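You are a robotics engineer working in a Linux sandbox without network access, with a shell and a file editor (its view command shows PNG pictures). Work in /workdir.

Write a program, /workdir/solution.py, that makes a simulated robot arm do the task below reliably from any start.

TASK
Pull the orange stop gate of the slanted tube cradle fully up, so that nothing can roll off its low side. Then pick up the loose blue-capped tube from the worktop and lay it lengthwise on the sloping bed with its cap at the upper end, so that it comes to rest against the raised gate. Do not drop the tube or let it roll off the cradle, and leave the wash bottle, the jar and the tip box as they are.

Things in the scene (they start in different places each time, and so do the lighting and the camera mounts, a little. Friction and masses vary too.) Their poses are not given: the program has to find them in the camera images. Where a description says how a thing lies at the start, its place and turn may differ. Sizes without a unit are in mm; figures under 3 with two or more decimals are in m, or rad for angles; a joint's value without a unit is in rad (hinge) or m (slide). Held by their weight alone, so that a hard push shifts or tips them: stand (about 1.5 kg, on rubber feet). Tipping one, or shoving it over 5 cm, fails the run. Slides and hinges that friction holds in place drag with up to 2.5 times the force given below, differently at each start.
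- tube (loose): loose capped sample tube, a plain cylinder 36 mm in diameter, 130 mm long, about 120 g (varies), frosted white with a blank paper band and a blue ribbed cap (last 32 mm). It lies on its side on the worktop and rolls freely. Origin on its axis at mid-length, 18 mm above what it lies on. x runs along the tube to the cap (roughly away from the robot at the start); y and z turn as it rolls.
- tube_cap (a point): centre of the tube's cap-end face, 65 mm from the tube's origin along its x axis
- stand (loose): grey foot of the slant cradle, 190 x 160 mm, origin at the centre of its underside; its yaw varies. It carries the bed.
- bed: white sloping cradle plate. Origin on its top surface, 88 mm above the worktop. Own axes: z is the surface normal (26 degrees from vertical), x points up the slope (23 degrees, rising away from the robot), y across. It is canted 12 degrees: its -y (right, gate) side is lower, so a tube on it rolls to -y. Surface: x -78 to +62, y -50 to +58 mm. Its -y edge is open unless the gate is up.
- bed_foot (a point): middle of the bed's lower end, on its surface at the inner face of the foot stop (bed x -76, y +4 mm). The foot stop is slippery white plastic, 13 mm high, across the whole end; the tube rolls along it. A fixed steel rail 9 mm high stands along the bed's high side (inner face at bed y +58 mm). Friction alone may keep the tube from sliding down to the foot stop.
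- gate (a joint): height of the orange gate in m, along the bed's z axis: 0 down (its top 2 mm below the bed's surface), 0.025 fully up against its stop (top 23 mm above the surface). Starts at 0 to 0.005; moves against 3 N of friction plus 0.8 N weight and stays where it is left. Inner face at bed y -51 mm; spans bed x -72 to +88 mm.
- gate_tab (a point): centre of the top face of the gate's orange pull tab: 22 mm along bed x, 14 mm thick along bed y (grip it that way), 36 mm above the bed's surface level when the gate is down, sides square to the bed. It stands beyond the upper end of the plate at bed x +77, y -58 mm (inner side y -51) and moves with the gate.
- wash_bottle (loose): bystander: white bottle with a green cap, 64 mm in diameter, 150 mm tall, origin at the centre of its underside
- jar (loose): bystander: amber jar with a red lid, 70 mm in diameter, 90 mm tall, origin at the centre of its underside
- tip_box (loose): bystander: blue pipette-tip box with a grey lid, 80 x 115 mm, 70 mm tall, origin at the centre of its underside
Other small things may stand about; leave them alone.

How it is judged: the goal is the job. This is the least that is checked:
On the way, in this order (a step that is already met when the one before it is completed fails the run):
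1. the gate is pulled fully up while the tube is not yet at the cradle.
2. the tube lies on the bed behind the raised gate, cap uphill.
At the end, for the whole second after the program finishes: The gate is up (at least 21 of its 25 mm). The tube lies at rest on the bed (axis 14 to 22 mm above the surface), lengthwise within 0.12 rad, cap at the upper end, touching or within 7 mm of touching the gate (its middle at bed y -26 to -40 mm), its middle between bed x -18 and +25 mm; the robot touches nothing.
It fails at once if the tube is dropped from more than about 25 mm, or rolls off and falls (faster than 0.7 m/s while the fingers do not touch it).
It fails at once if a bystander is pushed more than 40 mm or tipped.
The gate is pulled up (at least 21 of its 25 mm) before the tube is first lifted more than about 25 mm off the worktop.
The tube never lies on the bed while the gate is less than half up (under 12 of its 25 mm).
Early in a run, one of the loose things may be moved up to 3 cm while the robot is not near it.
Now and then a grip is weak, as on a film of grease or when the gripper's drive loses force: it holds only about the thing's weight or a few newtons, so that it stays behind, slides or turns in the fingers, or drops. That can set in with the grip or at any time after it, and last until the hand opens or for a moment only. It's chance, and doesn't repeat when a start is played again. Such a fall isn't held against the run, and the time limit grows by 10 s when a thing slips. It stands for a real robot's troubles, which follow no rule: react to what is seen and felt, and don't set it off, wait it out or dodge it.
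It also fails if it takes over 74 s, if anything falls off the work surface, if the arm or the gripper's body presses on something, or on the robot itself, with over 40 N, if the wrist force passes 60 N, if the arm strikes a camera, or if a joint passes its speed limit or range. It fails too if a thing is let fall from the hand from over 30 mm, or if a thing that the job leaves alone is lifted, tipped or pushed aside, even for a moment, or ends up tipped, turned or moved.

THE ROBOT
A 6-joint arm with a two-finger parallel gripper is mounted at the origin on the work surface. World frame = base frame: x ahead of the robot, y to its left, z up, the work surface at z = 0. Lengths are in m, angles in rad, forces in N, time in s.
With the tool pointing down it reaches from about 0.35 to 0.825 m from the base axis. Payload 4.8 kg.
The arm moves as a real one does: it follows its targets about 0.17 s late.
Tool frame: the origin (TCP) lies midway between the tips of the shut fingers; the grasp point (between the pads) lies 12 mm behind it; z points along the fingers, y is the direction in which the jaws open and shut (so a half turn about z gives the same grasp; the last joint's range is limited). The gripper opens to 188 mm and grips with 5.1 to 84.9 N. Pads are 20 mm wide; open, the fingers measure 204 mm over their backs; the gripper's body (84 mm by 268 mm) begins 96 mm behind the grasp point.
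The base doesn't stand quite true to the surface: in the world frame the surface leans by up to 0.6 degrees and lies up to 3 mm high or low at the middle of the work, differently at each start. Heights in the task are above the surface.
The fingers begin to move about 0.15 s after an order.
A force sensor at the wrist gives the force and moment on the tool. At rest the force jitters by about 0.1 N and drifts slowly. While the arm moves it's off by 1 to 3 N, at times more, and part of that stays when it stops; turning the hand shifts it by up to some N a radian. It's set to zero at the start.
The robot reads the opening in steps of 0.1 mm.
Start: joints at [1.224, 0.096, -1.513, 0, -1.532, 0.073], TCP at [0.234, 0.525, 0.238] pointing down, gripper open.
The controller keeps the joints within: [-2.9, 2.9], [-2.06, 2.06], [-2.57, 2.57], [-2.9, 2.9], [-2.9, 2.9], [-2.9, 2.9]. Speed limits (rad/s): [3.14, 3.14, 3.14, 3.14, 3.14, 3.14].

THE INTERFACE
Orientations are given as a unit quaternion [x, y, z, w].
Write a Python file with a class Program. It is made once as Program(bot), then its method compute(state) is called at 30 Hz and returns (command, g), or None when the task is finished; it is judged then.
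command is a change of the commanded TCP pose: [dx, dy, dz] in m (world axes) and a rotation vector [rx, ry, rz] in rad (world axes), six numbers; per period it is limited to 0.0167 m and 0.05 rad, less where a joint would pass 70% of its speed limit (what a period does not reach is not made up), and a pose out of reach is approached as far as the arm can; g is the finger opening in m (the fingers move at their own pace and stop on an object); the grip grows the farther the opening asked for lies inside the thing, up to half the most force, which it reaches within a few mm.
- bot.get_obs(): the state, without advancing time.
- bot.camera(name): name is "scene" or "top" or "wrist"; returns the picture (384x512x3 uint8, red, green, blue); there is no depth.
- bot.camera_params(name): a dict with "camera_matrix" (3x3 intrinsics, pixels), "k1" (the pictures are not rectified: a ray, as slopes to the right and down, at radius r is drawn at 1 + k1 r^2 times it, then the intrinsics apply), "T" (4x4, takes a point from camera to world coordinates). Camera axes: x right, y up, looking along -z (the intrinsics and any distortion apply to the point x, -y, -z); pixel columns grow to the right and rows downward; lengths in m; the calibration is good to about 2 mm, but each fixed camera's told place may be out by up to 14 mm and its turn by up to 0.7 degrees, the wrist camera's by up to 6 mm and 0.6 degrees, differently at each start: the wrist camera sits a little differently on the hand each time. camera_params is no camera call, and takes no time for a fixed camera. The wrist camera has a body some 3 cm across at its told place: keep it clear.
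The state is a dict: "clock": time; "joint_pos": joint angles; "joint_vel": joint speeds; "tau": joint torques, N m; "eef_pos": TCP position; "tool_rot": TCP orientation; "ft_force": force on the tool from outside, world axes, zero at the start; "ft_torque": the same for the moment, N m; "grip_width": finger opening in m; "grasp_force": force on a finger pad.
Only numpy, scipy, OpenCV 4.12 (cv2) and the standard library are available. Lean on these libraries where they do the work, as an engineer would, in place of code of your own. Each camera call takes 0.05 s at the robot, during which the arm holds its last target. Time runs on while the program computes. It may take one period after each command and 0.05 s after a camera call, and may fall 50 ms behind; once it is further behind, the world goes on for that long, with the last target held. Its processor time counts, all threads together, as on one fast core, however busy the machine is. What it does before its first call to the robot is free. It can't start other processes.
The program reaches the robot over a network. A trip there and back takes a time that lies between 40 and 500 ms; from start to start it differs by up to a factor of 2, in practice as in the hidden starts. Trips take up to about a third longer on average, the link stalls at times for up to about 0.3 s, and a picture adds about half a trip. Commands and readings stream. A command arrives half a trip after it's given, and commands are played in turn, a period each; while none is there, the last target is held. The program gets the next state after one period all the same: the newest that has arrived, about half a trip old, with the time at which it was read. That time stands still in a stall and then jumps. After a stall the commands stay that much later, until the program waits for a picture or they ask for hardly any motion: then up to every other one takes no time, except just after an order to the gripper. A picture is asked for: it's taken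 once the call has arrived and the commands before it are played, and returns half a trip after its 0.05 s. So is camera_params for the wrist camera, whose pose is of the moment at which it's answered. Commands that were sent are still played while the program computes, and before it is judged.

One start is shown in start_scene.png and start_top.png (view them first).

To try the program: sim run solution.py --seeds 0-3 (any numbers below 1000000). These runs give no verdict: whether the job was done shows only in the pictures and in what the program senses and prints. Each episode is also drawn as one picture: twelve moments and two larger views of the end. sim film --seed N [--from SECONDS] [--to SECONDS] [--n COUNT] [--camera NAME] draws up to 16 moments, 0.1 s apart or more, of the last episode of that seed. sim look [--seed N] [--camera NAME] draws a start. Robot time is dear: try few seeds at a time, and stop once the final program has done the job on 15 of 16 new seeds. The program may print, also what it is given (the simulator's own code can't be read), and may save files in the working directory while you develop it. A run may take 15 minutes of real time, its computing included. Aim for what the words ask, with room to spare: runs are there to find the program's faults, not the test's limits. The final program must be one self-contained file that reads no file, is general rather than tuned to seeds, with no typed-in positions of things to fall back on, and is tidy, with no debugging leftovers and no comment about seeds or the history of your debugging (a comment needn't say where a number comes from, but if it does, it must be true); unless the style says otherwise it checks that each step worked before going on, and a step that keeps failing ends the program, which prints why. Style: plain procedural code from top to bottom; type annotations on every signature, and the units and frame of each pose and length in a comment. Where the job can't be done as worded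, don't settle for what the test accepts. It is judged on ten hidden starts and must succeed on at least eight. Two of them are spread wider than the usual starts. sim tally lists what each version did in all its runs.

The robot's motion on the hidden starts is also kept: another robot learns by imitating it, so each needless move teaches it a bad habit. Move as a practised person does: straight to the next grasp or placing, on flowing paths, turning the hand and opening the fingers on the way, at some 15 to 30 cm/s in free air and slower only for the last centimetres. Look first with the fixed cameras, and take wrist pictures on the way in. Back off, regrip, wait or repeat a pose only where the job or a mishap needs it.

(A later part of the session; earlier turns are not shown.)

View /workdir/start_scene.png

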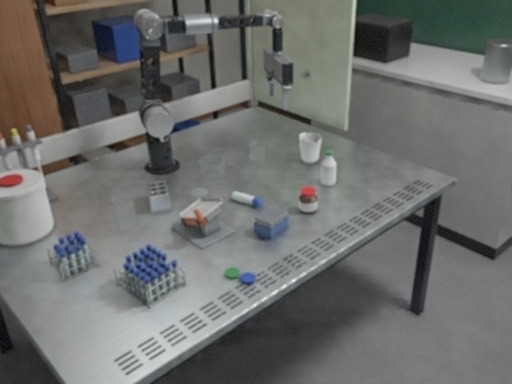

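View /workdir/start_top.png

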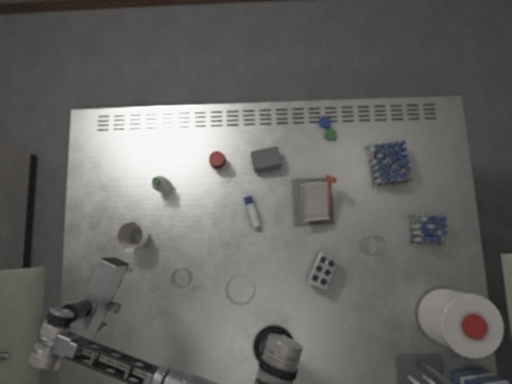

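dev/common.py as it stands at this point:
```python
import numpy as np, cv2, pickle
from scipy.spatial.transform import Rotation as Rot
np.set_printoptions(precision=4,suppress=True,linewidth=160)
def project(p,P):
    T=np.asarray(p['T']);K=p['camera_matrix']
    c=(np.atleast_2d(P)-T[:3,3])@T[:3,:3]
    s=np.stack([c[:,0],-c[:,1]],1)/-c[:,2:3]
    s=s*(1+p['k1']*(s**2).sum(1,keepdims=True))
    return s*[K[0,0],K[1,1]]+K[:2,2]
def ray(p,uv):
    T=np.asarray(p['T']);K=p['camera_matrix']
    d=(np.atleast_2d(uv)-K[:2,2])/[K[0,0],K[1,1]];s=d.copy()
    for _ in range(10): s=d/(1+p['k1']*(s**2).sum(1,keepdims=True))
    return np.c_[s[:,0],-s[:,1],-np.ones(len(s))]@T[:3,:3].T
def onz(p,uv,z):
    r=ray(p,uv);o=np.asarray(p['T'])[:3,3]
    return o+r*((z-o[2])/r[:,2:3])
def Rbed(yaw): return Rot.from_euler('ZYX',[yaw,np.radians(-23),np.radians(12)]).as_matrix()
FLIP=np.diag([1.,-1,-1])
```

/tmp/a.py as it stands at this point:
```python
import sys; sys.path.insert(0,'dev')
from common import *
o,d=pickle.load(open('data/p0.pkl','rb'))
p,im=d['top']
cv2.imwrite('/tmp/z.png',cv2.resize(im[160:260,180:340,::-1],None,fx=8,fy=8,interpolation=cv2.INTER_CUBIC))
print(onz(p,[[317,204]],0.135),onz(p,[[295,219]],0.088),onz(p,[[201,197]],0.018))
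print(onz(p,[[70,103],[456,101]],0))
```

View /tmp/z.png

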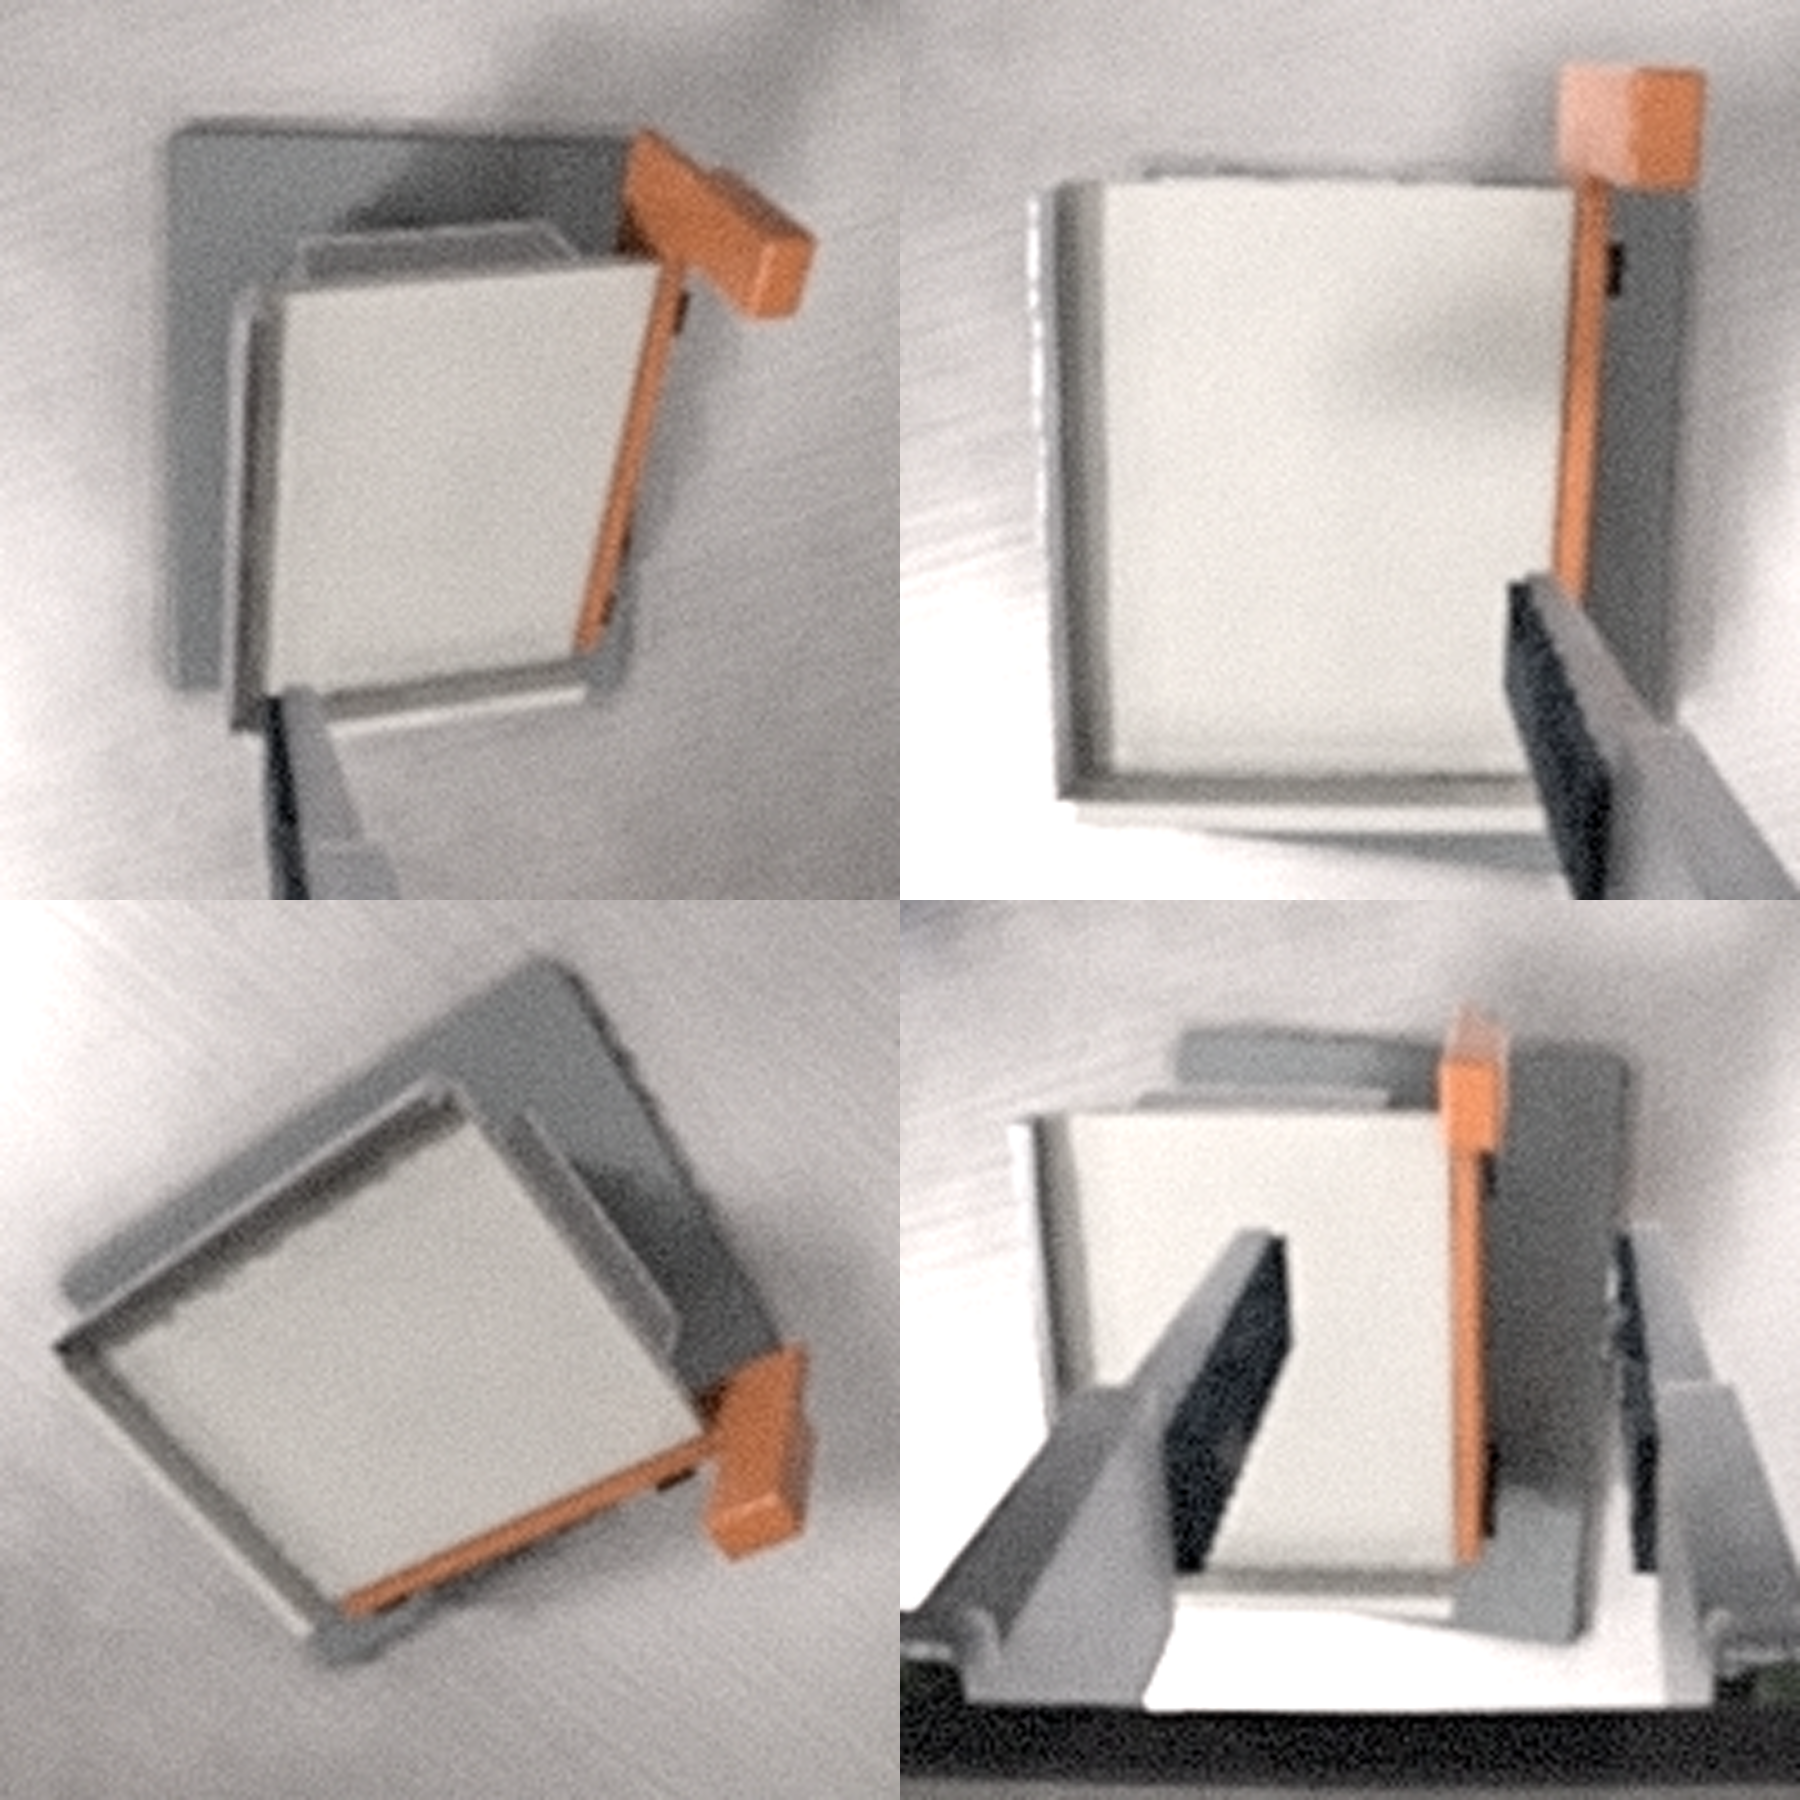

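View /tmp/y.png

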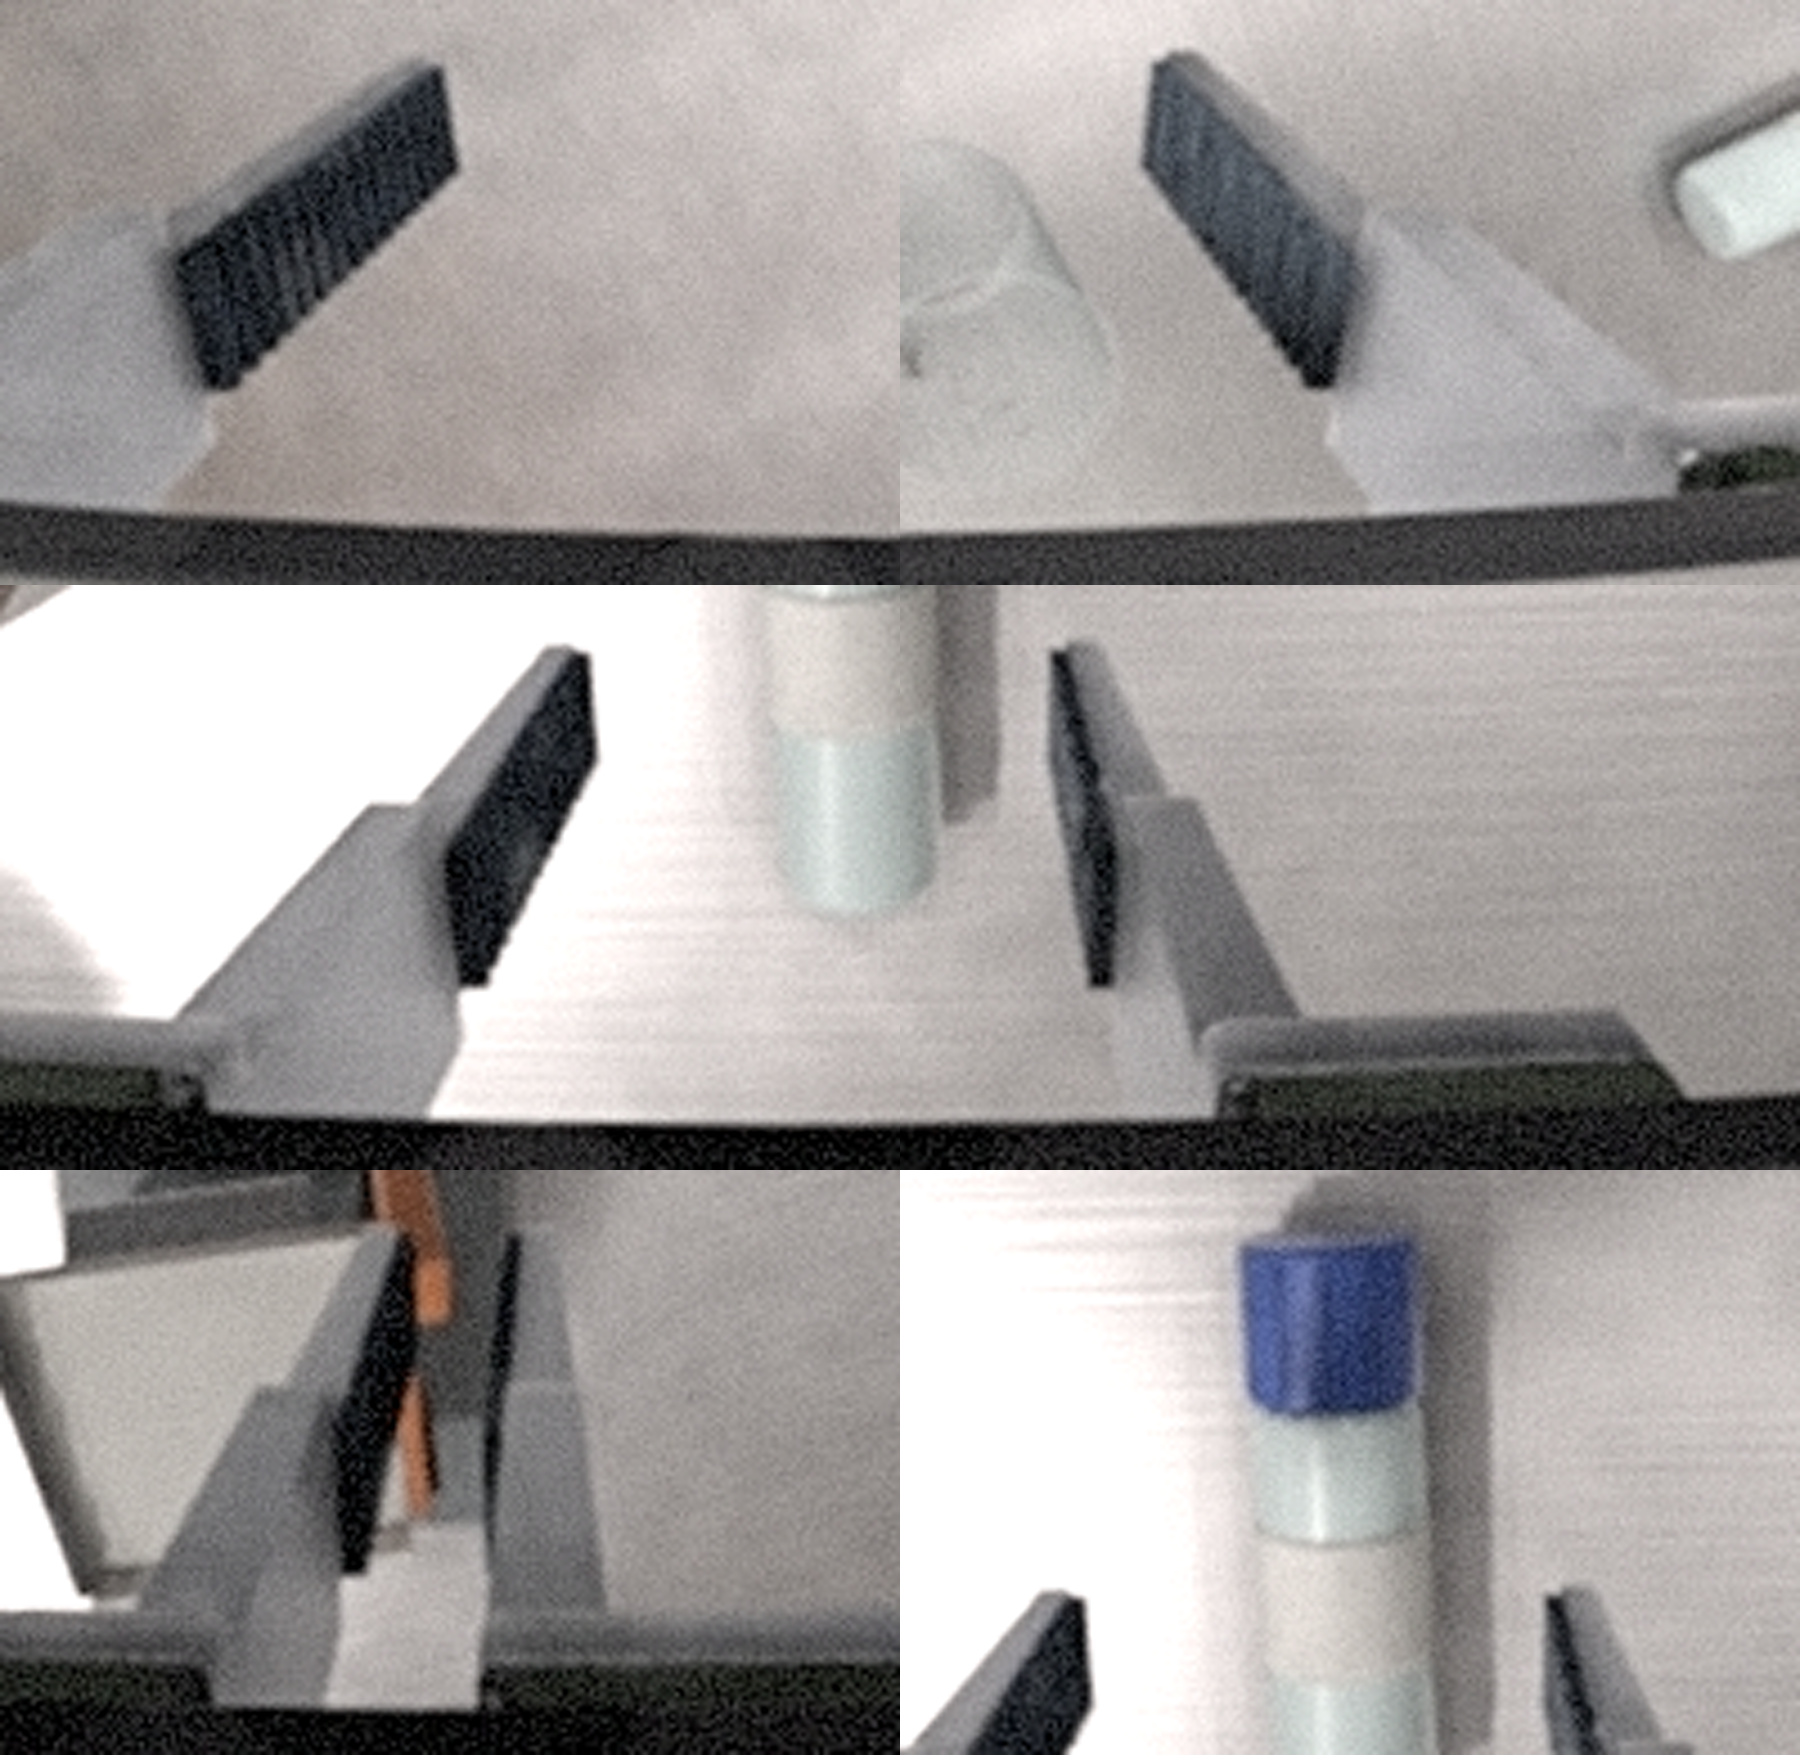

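```bash
cd /workdir; cat > dev/bundle0.py <<'E'
import sys; sys.path.insert(0,'dev')
from common import *
from scipy.optimize import least_squares
S,log=pickle.load(open('data/p1.pkl','rb'))
D={s[0]:s for s in S}
def Tt(o):
    T=np.eye(4);T[:3,:3]=Rot.from_quat(o['tool_rot']).as_matrix();T[:3,3]=o['eef_pos'];return T
for s in S:
    H=np.linalg.inv(Tt(s[3]))@s[2]['T']; print(s[0],H[:3,3]*1000,Rot.from_matrix(H[:3,:3]).as_rotvec(),s[3]['grip_width'])
def px(x0,y0,X,Y,ox=0,oy=0): return (x0+(X-ox+.5)/4.5-.5,y0+(Y-oy+.5)/4.5-.5)
a=lambda X,Y:('up_left',px(210,70,X,Y)); b=lambda X,Y:('bed90',px(170,95,X,Y,900)); c=lambda X,Y:('up_turn',px(130,60,X,Y,0,900)); d=lambda X,Y:('tab110',px(110,150,X,Y,900,900))
obs=[('bedR',a(660,265)),('bedR',b(1574,186)),('bedR',c(703,1430)),
('t88o',a(818,238)),('t88o',b(1706,70)),('t88o',c(806,1527)),
('t66o',a(797,316)),('t66o',b(1702,192)),('t66o',c(733,1563)),('t66o',d(1497,1152)),
('t66i',a(748,319)),('t66i',b(1634,190)),('t66i',c(708,1527)),
('gi',a(574,649)),('gi',c(335,1600)),('gi',d(1455,1560)),('go',a(597,650)),('go',c(347,1620)),('go',d(1482,1562)),
('fR',a(586,686)),('fR',c(312,1632)),('fR',d(1452,1597)),
('fL',b(1062,800)),('fL',c(56,1345)),('fL',a(232,730)),
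('railT',b(1055,188)),('railT',c(437,1090)),('railT',a(250,312)),('railT',d(1030,1125)),
('gb',a(640,130)),('gb',c(795,1345)),
('sFL',a(168,122)),('sFL',c(545,950)),('sFL',d(1175,1028)),('sNL',a(168,692)),('sNL',c(55,1288)),('sFR',d(1635,1055)),('sNR',d(1580,1642)),('sNR',c(335,1672)),('sNR',a(628,692))]
P={'x':495,'y':-135,'z':88,'yaw':-18,'pitch':23,'roll':12,'g':2,'gt':6,'gb':-32,'sx':0,'sy':0,'sz':-78,'L':50,'t':3,'cx':0,'cy':0,'cz':0,'rx':0,'ry':0,'rz':0}
e=lambda n,x0,X,Y,ox,oy:(n,px(x0,210,X,Y,ox,oy))
pads=[((10,-1,0,0),e('start',0,442,65,0,0)),((-10,-1,0,0),e('start',0,459,165,0,0)),((-10,-1,0,1),e('start',0,232,390,0,0)),((-10,-1,1,1),e('start',0,205,390,0,0)),((10,-1,1,1),e('start',0,174,262,0,0)),
((10,1,0,0),e('start',312,1153,65,900,0)),((-10,1,0,0),e('start',312,1143,165,900,0)),((-10,1,0,1),e('start',312,1308,386,900,0)),((-10,1,1,1),e('start',312,1335,386,900,0)),
((10,-1,0,0),e('tube90',50,589,653,0,585)),((-10,-1,0,0),e('tube90',50,598,762,0,585)),((-10,-1,0,1),e('tube90',50,487,986,0,585)),((-10,-1,1,1),e('tube90',50,460,986,0,585)),((10,-1,1,1),e('tube90',50,444,856,0,585)),
((10,1,0,0),e('tube90',250,1050,650,900,585)),((-10,1,0,0),e('tube90',250,1050,760,900,585)),((-10,1,0,1),e('tube90',250,1089,985,900,585)),((-10,1,1,1),e('tube90',250,1114,985,900,585))]
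def res(v):
    q=dict(zip(P,v)); B=Rot.from_euler('ZYX',[q['yaw'],-q['pitch'],q['roll']],degrees=True).as_matrix(); Z=Rot.from_euler('z',q['yaw'],degrees=True).as_matrix(); o=np.array([q['x'],q['y'],q['z']]); g=q['g']
    M={'bedR':(62,-50,0),'t88o':(88,-65,36+g),'t66o':(66,-65,36+g),'t66i':(66,-51,36+g),'gi':(-72,-51,g-2),'go':(-72,-51-q['gt'],g-2),'fR':(-76,-50,13),'fL':(-76,58,13),'railT':(62,58,9),'gb':(88,-51,q['gb']+g)}
    M={k:o+B@v for k,v in M.items()}
    for k,s in {'sFL':(1,1),'sNL':(-1,1),'sFR':(1,-1),'sNR':(-1,-1)}.items(): M[k]=o+Z@[q['sx']+95*s[0],q['sy']+80*s[1],q['sz']]
    C=np.eye(4);C[:3,:3]=Rot.from_rotvec([q['rx'],q['ry'],q['rz']],degrees=True).as_matrix();C[:3,3]=np.array([q['cx'],q['cy'],q['cz']])/1000
    cam=lambda n:dict(D[n][2],T=D[n][2]['T']@C)
    r=[project(cam(n),M[k]/1000)[0]-uv for k,(n,uv) in obs]
    for (x,s,t,l),(n,uv) in pads:
        T=Tt(D[n][3]); p=np.array([x,s*(D[n][3]['grip_width']*500+t*q['t']),-l*q['L']])/1000
        r.append(project(cam(n),T[:3,:3]@p+T[:3,3])[0]-uv)
    return np.concatenate(r)
r=least_squares(res,list(P.values()),loss='soft_l1',f_scale=.5)
sd=np.sqrt(np.diag(np.linalg.inv(r.jac.T@r.jac)))*.5
for k,v,s in zip(P,r.x,sd): print(k,round(v,2),'+-',round(s,2))
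for o,e in zip(obs+pads,r.fun.reshape(-1,2)): print(o[0],o[1][0],e.round(1))
E
python3 dev/bundle0.py
```

```text
start [  84.724    20.8275 -202.303 ] [2.0802 2.0782 0.2775] 0.18803199999999998
tube150 [  84.713    20.7988 -202.3209] [2.0803 2.0781 0.2776] 0.069992
tube90 [  84.7227   20.8294 -202.3242] [2.0802 2.0782 0.2776] 0.069992
up_left [  84.7279   20.8346 -202.3114] [2.0802 2.0782 0.2776] 0.050024
tab110 [  84.7273   20.8266 -202.3311] [2.0802 2.0781 0.2775] 0.050024
tab60 [  84.7421   20.8369 -202.3556] [2.0802 2.0782 0.2775] 0.050024
bed120 [  84.7195   20.8293 -202.3076] [2.0802 2.0782 0.2776] 0.035983999999999995
bed90 [  84.7171   20.8285 -202.3184] [2.0802 2.0782 0.2775] 0.100048
up_right [  84.7252   20.819  -202.3214] [2.0803 2.0781 0.2775] 0.014039999999999999
up_turn [  84.7166   20.832  -202.3043] [2.0802 2.0782 0.2776] 0.18803199999999998
x 497.74 +- 0.32
y -129.62 +- 0.35
z 86.48 +- 0.62
yaw -18.94 +- 0.18
pitch 22.83 +- 0.23
roll 11.18 +- 0.38
g 4.16 +- 0.7
gt 6.99 +- 0.56
gb -27.53 +- 1.06
sx 0.01 +- 0.6
sy -1.35 +- 0.5
sz -80.36 +- 1.59
L 58.77 +- 0.43
t 3.22 +- 0.25
cx -4.07 +- 0.46
cy 4.04 +- 0.44
cz -4.29 +- 0.4
rx -0.09 +- 0.1
ry -0.42 +- 0.11
rz -0.47 +- 0.09
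bedR up_left [-0.4 -0.8]
bedR bed90 [0.2 0.8]
bedR up_turn [-0.1 -0.4]
t88o up_left [ 0.2 -0.8]
t88o bed90 [ 0.5 -0.7]
t88o up_turn [0.1 0.8]
t66o up_left [-0.6  0.7]
t66o bed90 [-0.7 -0.3]
t66o up_turn [-1.5 -0.1]
t66o tab110 [ 0.  -0.1]
t66i up_left [-1.4  1. ]
t66i bed90 [-2.5 -0.2]
t66i up_turn [-3.  -1.4]
gi up_left [0.5 0.3]
gi up_turn [0.2 0.6]
gi tab110 [0.6 1. ]
go up_left [-0.1 -0.6]
go up_turn [ 0.7 -0.4]
go tab110 [-0.1  0.7]
fR up_left [-0.3 -0.6]
fR up_turn [-0.  -0.8]
fR tab110 [-0.2  0.5]
fL bed90 [2.1 0.4]
fL up_turn [0.4 2.6]
fL up_left [3.  0.3]
railT bed90 [-0.5 -0.2]
railT up_turn [0.  1.4]
railT up_left [ 1.9 -0.2]
railT tab110 [-0.2 -0.8]
gb up_left [0.3 0.1]
gb up_turn [ 1.1 -0.3]
sFL up_left [0.6 0.6]
sFL up_turn [2.7 0.2]
sFL tab110 [ 1.1 -0.5]
sNL up_left [ 0.1 -0.5]
sNL up_turn [-0.4 -2.1]
sFR tab110 [-0.8 -0.4]
sNR tab110 [0.  1.8]
sNR up_turn [-1.   0.5]
sNR up_left [-1.4 -0.1]
(10, -1, 0, 0) start [-1.  -1.5]
(-10, -1, 0, 0) start [-0.5  2.4]
(-10, -1, 0, 1) start [0.7 0.3]
(-10, -1, 1, 1) start [1.3 0.1]
(10, -1, 1, 1) start [-0.  -4.3]
(10, 1, 0, 0) start [ 0.3 -3.3]
(-10, 1, 0, 0) start [-0.2  0.9]
(-10, 1, 0, 1) start [-0.3  0.3]
(-10, 1, 1, 1) start [-0.5  0.1]
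(10, -1, 0, 0) tube90 [-0.  -2.3]
(-10, -1, 0, 0) tube90 [0.2 0.1]
(-10, -1, 0, 1) tube90 [0.2 0.5]
(-10, -1, 1, 1) tube90 [0.1 0.4]
(10, -1, 1, 1) tube90 [-0.8 -4.5]
(10, 1, 0, 0) tube90 [ 0.  -2.3]
(-10, 1, 0, 0) tube90 [-0.5 -0. ]
(-10, 1, 0, 1) tube90 [0.2 0.3]
(-10, 1, 1, 1) tube90 [0.8 0.2]
```

```bash
cd /workdir; cat > dev/vis.py <<'E'
import itertools
from typing import Callable, NamedTuple
import cv2, numpy as np
from scipy.optimize import least_squares
from scipy.spatial.transform import Rotation
G=dict(pitch=22.9,roll=11.6,gt=6.5,gb=-28,sx=0,sy=0,st=8,sz=0,px=9,pt=3,pl=58,pz=0,tabb=0,ci=-51,ge=-72,bx=62,fz=13,fx=-76,to=-65,tx0=66,tx1=88)
NONE,ORANGE,BLUE,DARK,LIGHT,ANY=-1,0,1,2,3,4
class View(NamedTuple):
    cues: np.ndarray
    K: np.ndarray
    dist: np.ndarray
    T: np.ndarray
def frame(xyz,R):
    T=np.eye(4);T[:3,:3]=R;T[:3,3]=xyz;return T
def apply(T,P): return P@T[:3,:3].T+T[:3,3]
def box(x,y,z): return np.array(list(itertools.product(x,y,z)),float)/1000
def make_view(im,p,T):
    rgb=cv2.GaussianBlur(im.astype(np.float32),(0,0),0.8)
    med=np.median(rgb[::8,::8].reshape(-1,3),axis=0)
    r,g,b=cv2.split(rgb*(100/med).astype(np.float32))
    grey=(r+g+b)/3
    return View(np.stack([r-b,b-r,-grey,grey,grey]),np.array(p['camera_matrix']),np.array([p['k1'],0,0,0]),T@np.diag([1.,-1,-1,1]))
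def project(v,P,dist=True):
    return cv2.projectPoints(apply(np.linalg.inv(v.T),P),np.zeros(3),np.zeros(3),v.K,v.dist*dist)[0][:,0]
def bed_frame(q): return frame(q[:3],Rotation.from_euler('ZYX',[q[3],-np.radians(G['pitch']),np.radians(G['roll'])]).as_matrix())
def cradle(q):
    B=bed_frame(q); g=q[4]*1000; S=frame(q[:3],Rotation.from_euler('z',q[3]).as_matrix()); yi=G['ci']; yo=-51-G['gt']
    L=[(box((G['tx0'],G['tx1']),(G['to'],yi),(g+G['tabb'],g+36)),ORANGE),
       (box((G['ge'],66),(yo,yi),(min(0,g-2),g-2)),ORANGE),
       (box((-78,62),(57,63),(0,9)),NONE),
       (box((G['fx'],),(-50,58),(0,G['fz'])),DARK),
       (box((-82,-76),(-50,58),(0,13)),NONE),
       (box((-76,G['bx']),(-50,58),(0,)),LIGHT),
       (box((G['ge'],G['tx1']),(yo,yi),(g+G['gb'],g-2)),ORANGE),
       (box((-82,62),(-50,63),(-12,0)),NONE)]
    return [(apply(B,v),c) for v,c in L]+[(apply(S,box((G['sx']-95,G['sx']+95),(G['sy']-80,G['sy']+80),(-88+G['sz'],-88+G['st']))),DARK)]
def pads(T,w):
    h=w*500
    return [(apply(T,box((-G['px'],G['px']),(s*h,s*(h+G['pt'])),(-G['pl'],G['pz']))),DARK) for s in(-1,1)]
def hand(T,w):
    h=w*500
    L=[box((-42,42),(-134,134),(-150,-96))]
    for s in(-1,1):
        L+=[box((-11,11),(s*h,s*(h+11)),(-60,1)),box((-17,17),(s*(h+2),s*(h+24)),(-100,-50))]
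    return [(apply(T,v),NONE) for v in L]
def outline(view,solids,step=3.):
    ideal=project(view,np.vstack([v for v,_ in solids]),False)
    hulls=[];first=0
    for v,c in solids:
        i=first+cv2.convexHull(ideal[first:first+len(v)].astype(np.float32),returnPoints=False).ravel(); first+=len(v)
        j=np.roll(i,-1); e=ideal[j]-ideal[i]; L=np.linalg.norm(e,axis=1)+1e-9
        hulls.append((i,j,L,np.c_[e[:,1],-e[:,0]]/L[:,None]))
    rows=[]
    for k,(i,j,L,n) in enumerate(hulls):
        if solids[k][1]==NONE: continue
        s=np.interp(np.arange(step/2,L.sum(),step),np.r_[0,np.cumsum(L)],np.arange(len(L)+1)); e=s.astype(int)
        rows.append(np.c_[i[e],j[e],s-e,n[e],np.full(len(e),k),np.full(len(e),solids[k][1])])
    R=np.vstack(rows); a,b,own,cue=(R[:,k].astype(int) for k in(0,1,5,6)); t=R[:,2:3]; n=R[:,3:5]
    p=ideal[a]*(1-t)+ideal[b]*t; ok=np.ones(len(p),bool)
    for k,(i,j,L,m) in enumerate(hulls):
        off=(ideal[i]*m).sum(1)
        d_in=((p-0.7*n)@m.T-off).max(1); d_out=((p+1.5*n)@m.T-off).max(1)
        ok&=~((own>k)&(np.minimum(d_in,d_out)<1.)) & ~((own<k)&(cue==solids[k][1])&(d_out<0))
    return a[ok],b[ok],t[ok],n[ok],cue[ok]
def edges(view,uv,n,cue,reach):
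    o=np.arange(-reach-1,reach+1.01,.5)
    grid=(uv[:,None]+o[None,:,None]*n[:,None]).astype(np.float32)
    prof=np.zeros(grid.shape[:2],np.float32)
    for c in np.unique(cue):
        prof[cue==c]=cv2.remap(view.cues[c],grid[cue==c],None,cv2.INTER_LINEAR,borderMode=cv2.BORDER_REPLICATE)
    d=(prof[:,:-4]-prof[:,4:])/2; o=o[2:-2]
    d[cue==ANY]=np.abs(d[cue==ANY])
    k=np.argmax(d*np.exp(-.5*(o/reach)**2),1); inner=(k>0)&(k<len(o)-1); k=np.clip(k,1,len(o)-2); r=np.arange(len(k))
    l,m,h=d[r,k-1],d[r,k],d[r,k+1]
    sh=o[k]+.5*np.clip((l-h)/np.minimum(2*(l-2*m+h),-1e-6),-1,1)
    return sh,np.clip((m-2)/4,0,1)*inner
def points(solids,a,b,t):
    V=np.vstack([v for v,_ in solids]); return V[a]*(1-t)+V[b]*t
def draw(view,im,solids,sc=4):
    big=cv2.resize(cv2.convertScaleAbs(im[...,::-1],alpha=110/np.median(im)),None,fx=sc,fy=sc,interpolation=cv2.INTER_CUBIC)
    for v,c in solids:
        if c==NONE:
            u=project(view,v); cv2.polylines(big,[cv2.convexHull(((u+.5)*sc).astype(np.int32))],True,(255,255,0),1)
    a,b,t,n,cue=outline(view,solids); uv=project(view,points(solids,a,b,t)); sh,w=edges(view,uv,n,cue,2.5)
    for p,q,ww in zip(uv,uv+sh[:,None]*n,w):
        cv2.circle(big,tuple(((p+.5)*sc-.5).round().astype(int).tolist()),1,(0,255,0),-1)
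        if ww>.3: cv2.circle(big,tuple(((q+.5)*sc-.5).round().astype(int).tolist()),1,(255,0,255),-1)
    return big
E
cat > dev/bundle1.py <<'E'
import sys; sys.path.insert(0,'dev')
from vis import *
import pickle
np.set_printoptions(precision=3,suppress=True,linewidth=160)
S,log=pickle.load(open('data/p1.pkl','rb'))
def Tt(o): return frame(o['eef_pos'],Rotation.from_quat(o['tool_rot']).as_matrix())
V=[make_view(s[1],s[2],s[2]['T']) for s in S]
free=['pitch','roll','gt','gb','sx','sy','st','px','pt','pl','pz','ci','ge','to','fz','tx0','tx1']
x0=np.r_[497.7,-129.6,86.5,-18.9,4,-4,-4,4,-.1,.4,.47,[G[k] for k in free]]
sig=np.r_[[100]*11,[3]*len(free)]
def unpack(x):
    G.update(zip(free,x[11:])); C=frame(x[5:8]/1000,Rotation.from_rotvec(x[8:11],degrees=True).as_matrix())
    q=np.r_[x[:3]/1000,np.radians(x[3]),x[4]/1000]; out=[]
    for s,v in zip(S,V):
        v=v._replace(T=v.T@C); T=Tt(s[3]); w=s[3]['grip_width']
        if s[0] in('start','tube150','tube90','up_turn','bed90'): out.append((s,v,pads(T,w)))
        if s[0] not in('start','tube150','tube90'): out.append((s,v,hand(T,w)+cradle(q)))
    return out
x=x0.copy()
for reach in(4,3,2,2):
    M=[]
    for s,v,so in unpack(x):
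        a,b,t,n,cue=outline(v,so); uv=project(v,points(so,a,b,t)); sh,w=edges(v,uv,n,cue,reach); M.append((a,b,t,n,uv+sh[:,None]*n,w))
    def res(x): return np.concatenate([w*((project(v,points(so,a,b,t))-e)*n).sum(1) for (s,v,so),(a,b,t,n,e,w) in zip(unpack(x),M)]+[(x-x0)/sig*.3])
    r=least_squares(res,x,loss='cauchy',f_scale=.5); x=r.x; print(np.median(abs(r.fun)))
sd=np.sqrt(np.diag(np.linalg.inv(r.jac.T@r.jac)))*.5
for k,a,b in zip('x y z yaw g cx cy cz rx ry rz'.split()+free,x,sd): print(k,round(a,2),round(b,2))
U=unpack(x); I={}
for s,v,so in U: I[s[0]+str(len(so)>2)]=draw(v,s[1],so,4)
c=lambda n,x,y:I[n][y*4:y*4+800,x*4:x*4+800]
cv2.imwrite('/tmp/z.png',cv2.vconcat([cv2.hconcat([c('up_leftTrue',210,70),c('bed90True',170,95)]),cv2.hconcat([c('startFalse',0,180),c('tab110True',110,150)])]))
E
python3 dev/bundle1.py
```

View /tmp/z.png

```text
0.3233880222804891
0.3490254891914468
0.3598729244673222
0.3522954111717977
x 497.7 0.25
y -129.29 0.74
z 90.23 0.49
yaw -19.4 0.09
g 3.13 0.46
cx -3.06 0.12
cy -3.99 0.18
cz 2.95 0.37
rx -0.04 0.04
ry 0.19 0.03
rz 0.55 0.03
pitch 22.57 0.28
roll 13.21 0.21
gt 7.36 0.8
gb -28.82 0.69
sx 1.18 0.24
sy -0.53 0.78
st 6.59 0.84
px 8.82 0.04
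pt 2.73 0.05
pl 61.3 0.41
pz -0.72 0.42
ci -51.37 0.82
ge -71.52 0.97
to -63.92 0.83
fz 11.48 0.66
tx0 66.29 0.34
tx1 86.23 0.23
```

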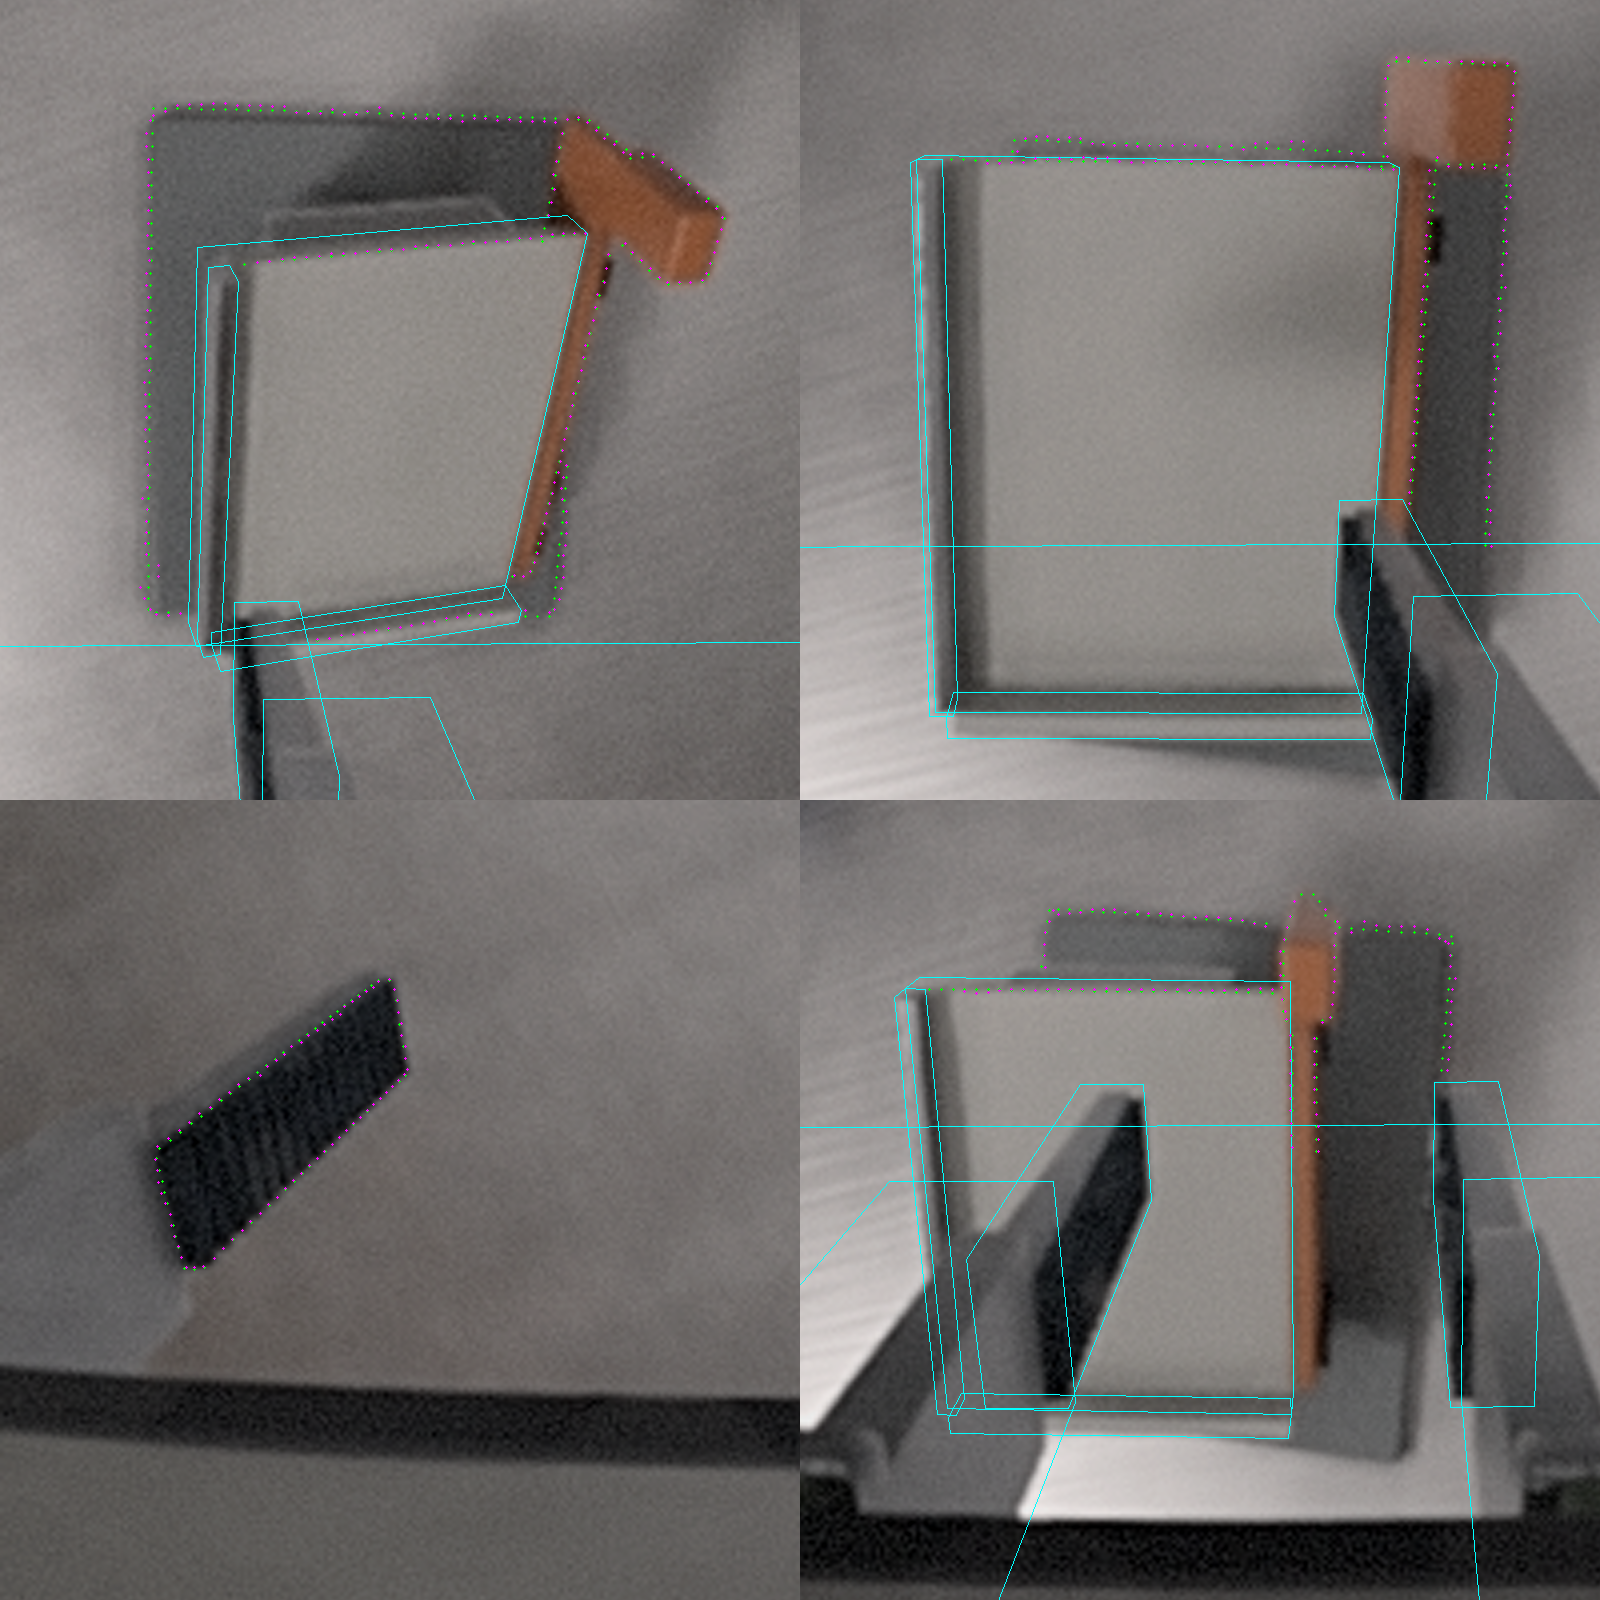

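```bash
cd /workdir; python3 - <<'E'
s=open('dev/vis.py').read()
s=s.replace("L=[box((-42,42),(-134,134),(-150,-96))]","L=[box((-100,18),(-134,134),(-190,-110))]")
s=s.replace("box((-11,11),(s*h,s*(h+11)),(-60,1)),box((-17,17),(s*(h+2),s*(h+24)),(-100,-50))","box((-10,10),(s*h,s*(h+9)),(-62,0)),box((-12,12),(s*(h+2),s*(h+18)),(-112,-60))")
s=s.replace("""        ok&=~((own>k)&(np.minimum(d_in,d_out)<1.)) & ~((own<k)&(cue==solids[k][1])&(d_out<0))
""","""        hit=(own<k)&(d_out<0)&~backed; backed|=hit
        ok&=~((own>k)&(np.minimum(d_in,d_out)<1.)) & ~(hit&(cue==solids[k][1]))
""").replace("ok=np.ones(len(p),bool)","ok=np.ones(len(p),bool); backed=~ok")
s=s.replace("        if c==NONE:\n","        if c==NONE and np.ptp(v,axis=0).max()<.2:\n")
open('dev/vis.py','w').write(s)
E
python3 dev/bundle1.py
```

View /tmp/z.png

```text
0.32192452217928974
0.33323560158277654
0.34143686992604394
0.33663569707141083
x 497.79 0.19
y -130.52 0.56
z 88.58 0.25
yaw -19.28 0.06
g 4.02 0.31
cx -3.19 0.1
cy -3.71 0.15
cz 2.22 0.25
rx -0.01 0.03
ry 0.23 0.03
rz 0.54 0.02
pitch 23.27 0.1
roll 12.66 0.15
gt 6.2 0.59
gb -29.76 0.5
sx 0.12 0.13
sy -1.15 0.6
st 10.23 0.43
px 8.84 0.04
pt 2.72 0.05
pl 62.04 0.29
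pz -1.39 0.3
ci -50.23 0.59
ge -72.98 0.6
to -63.04 0.61
fz 13.83 0.19
tx0 66.59 0.26
tx1 86.37 0.19
```

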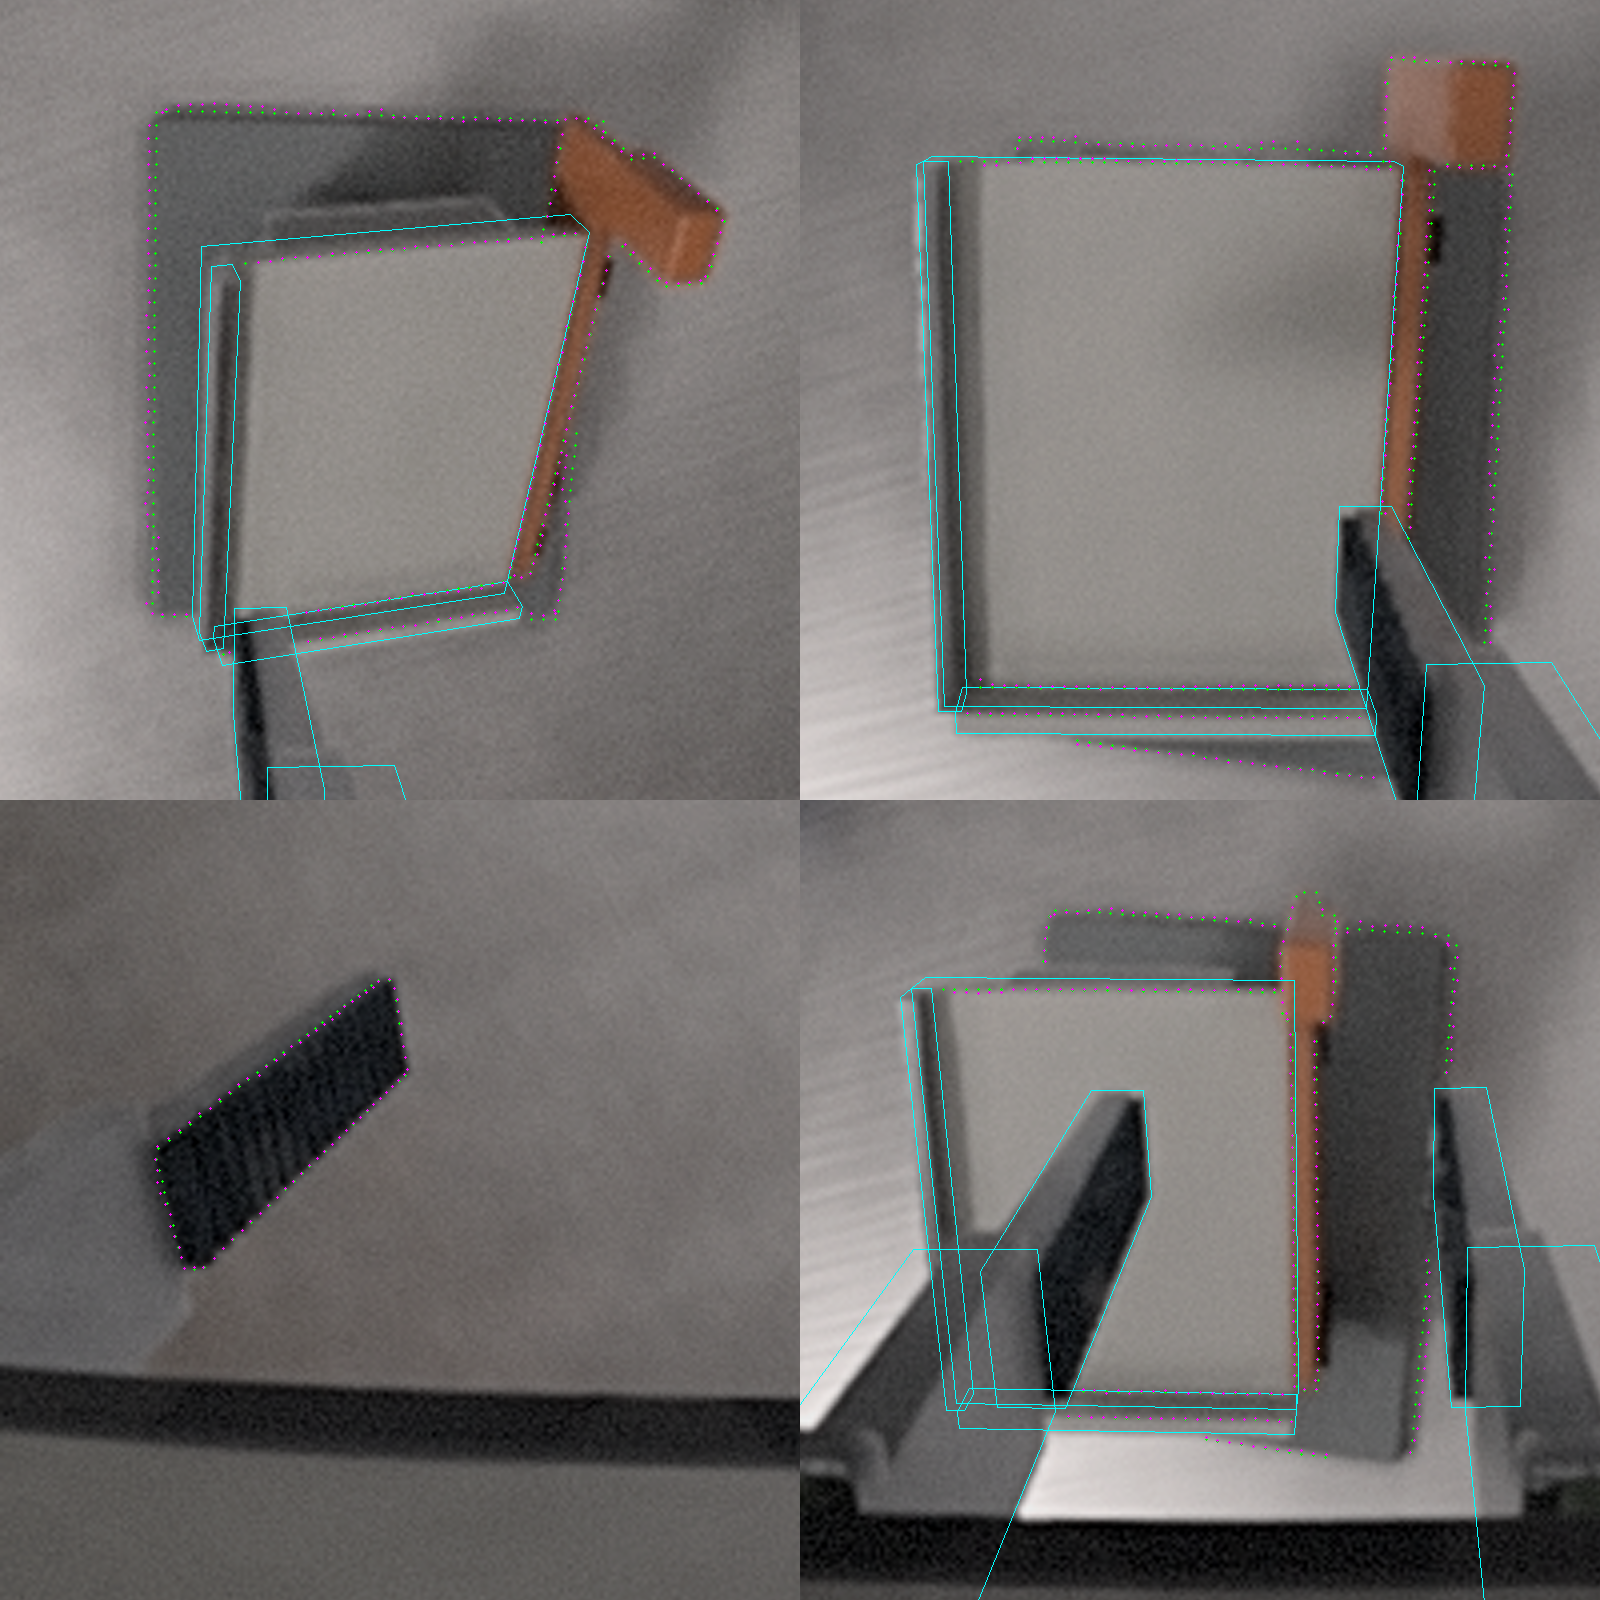

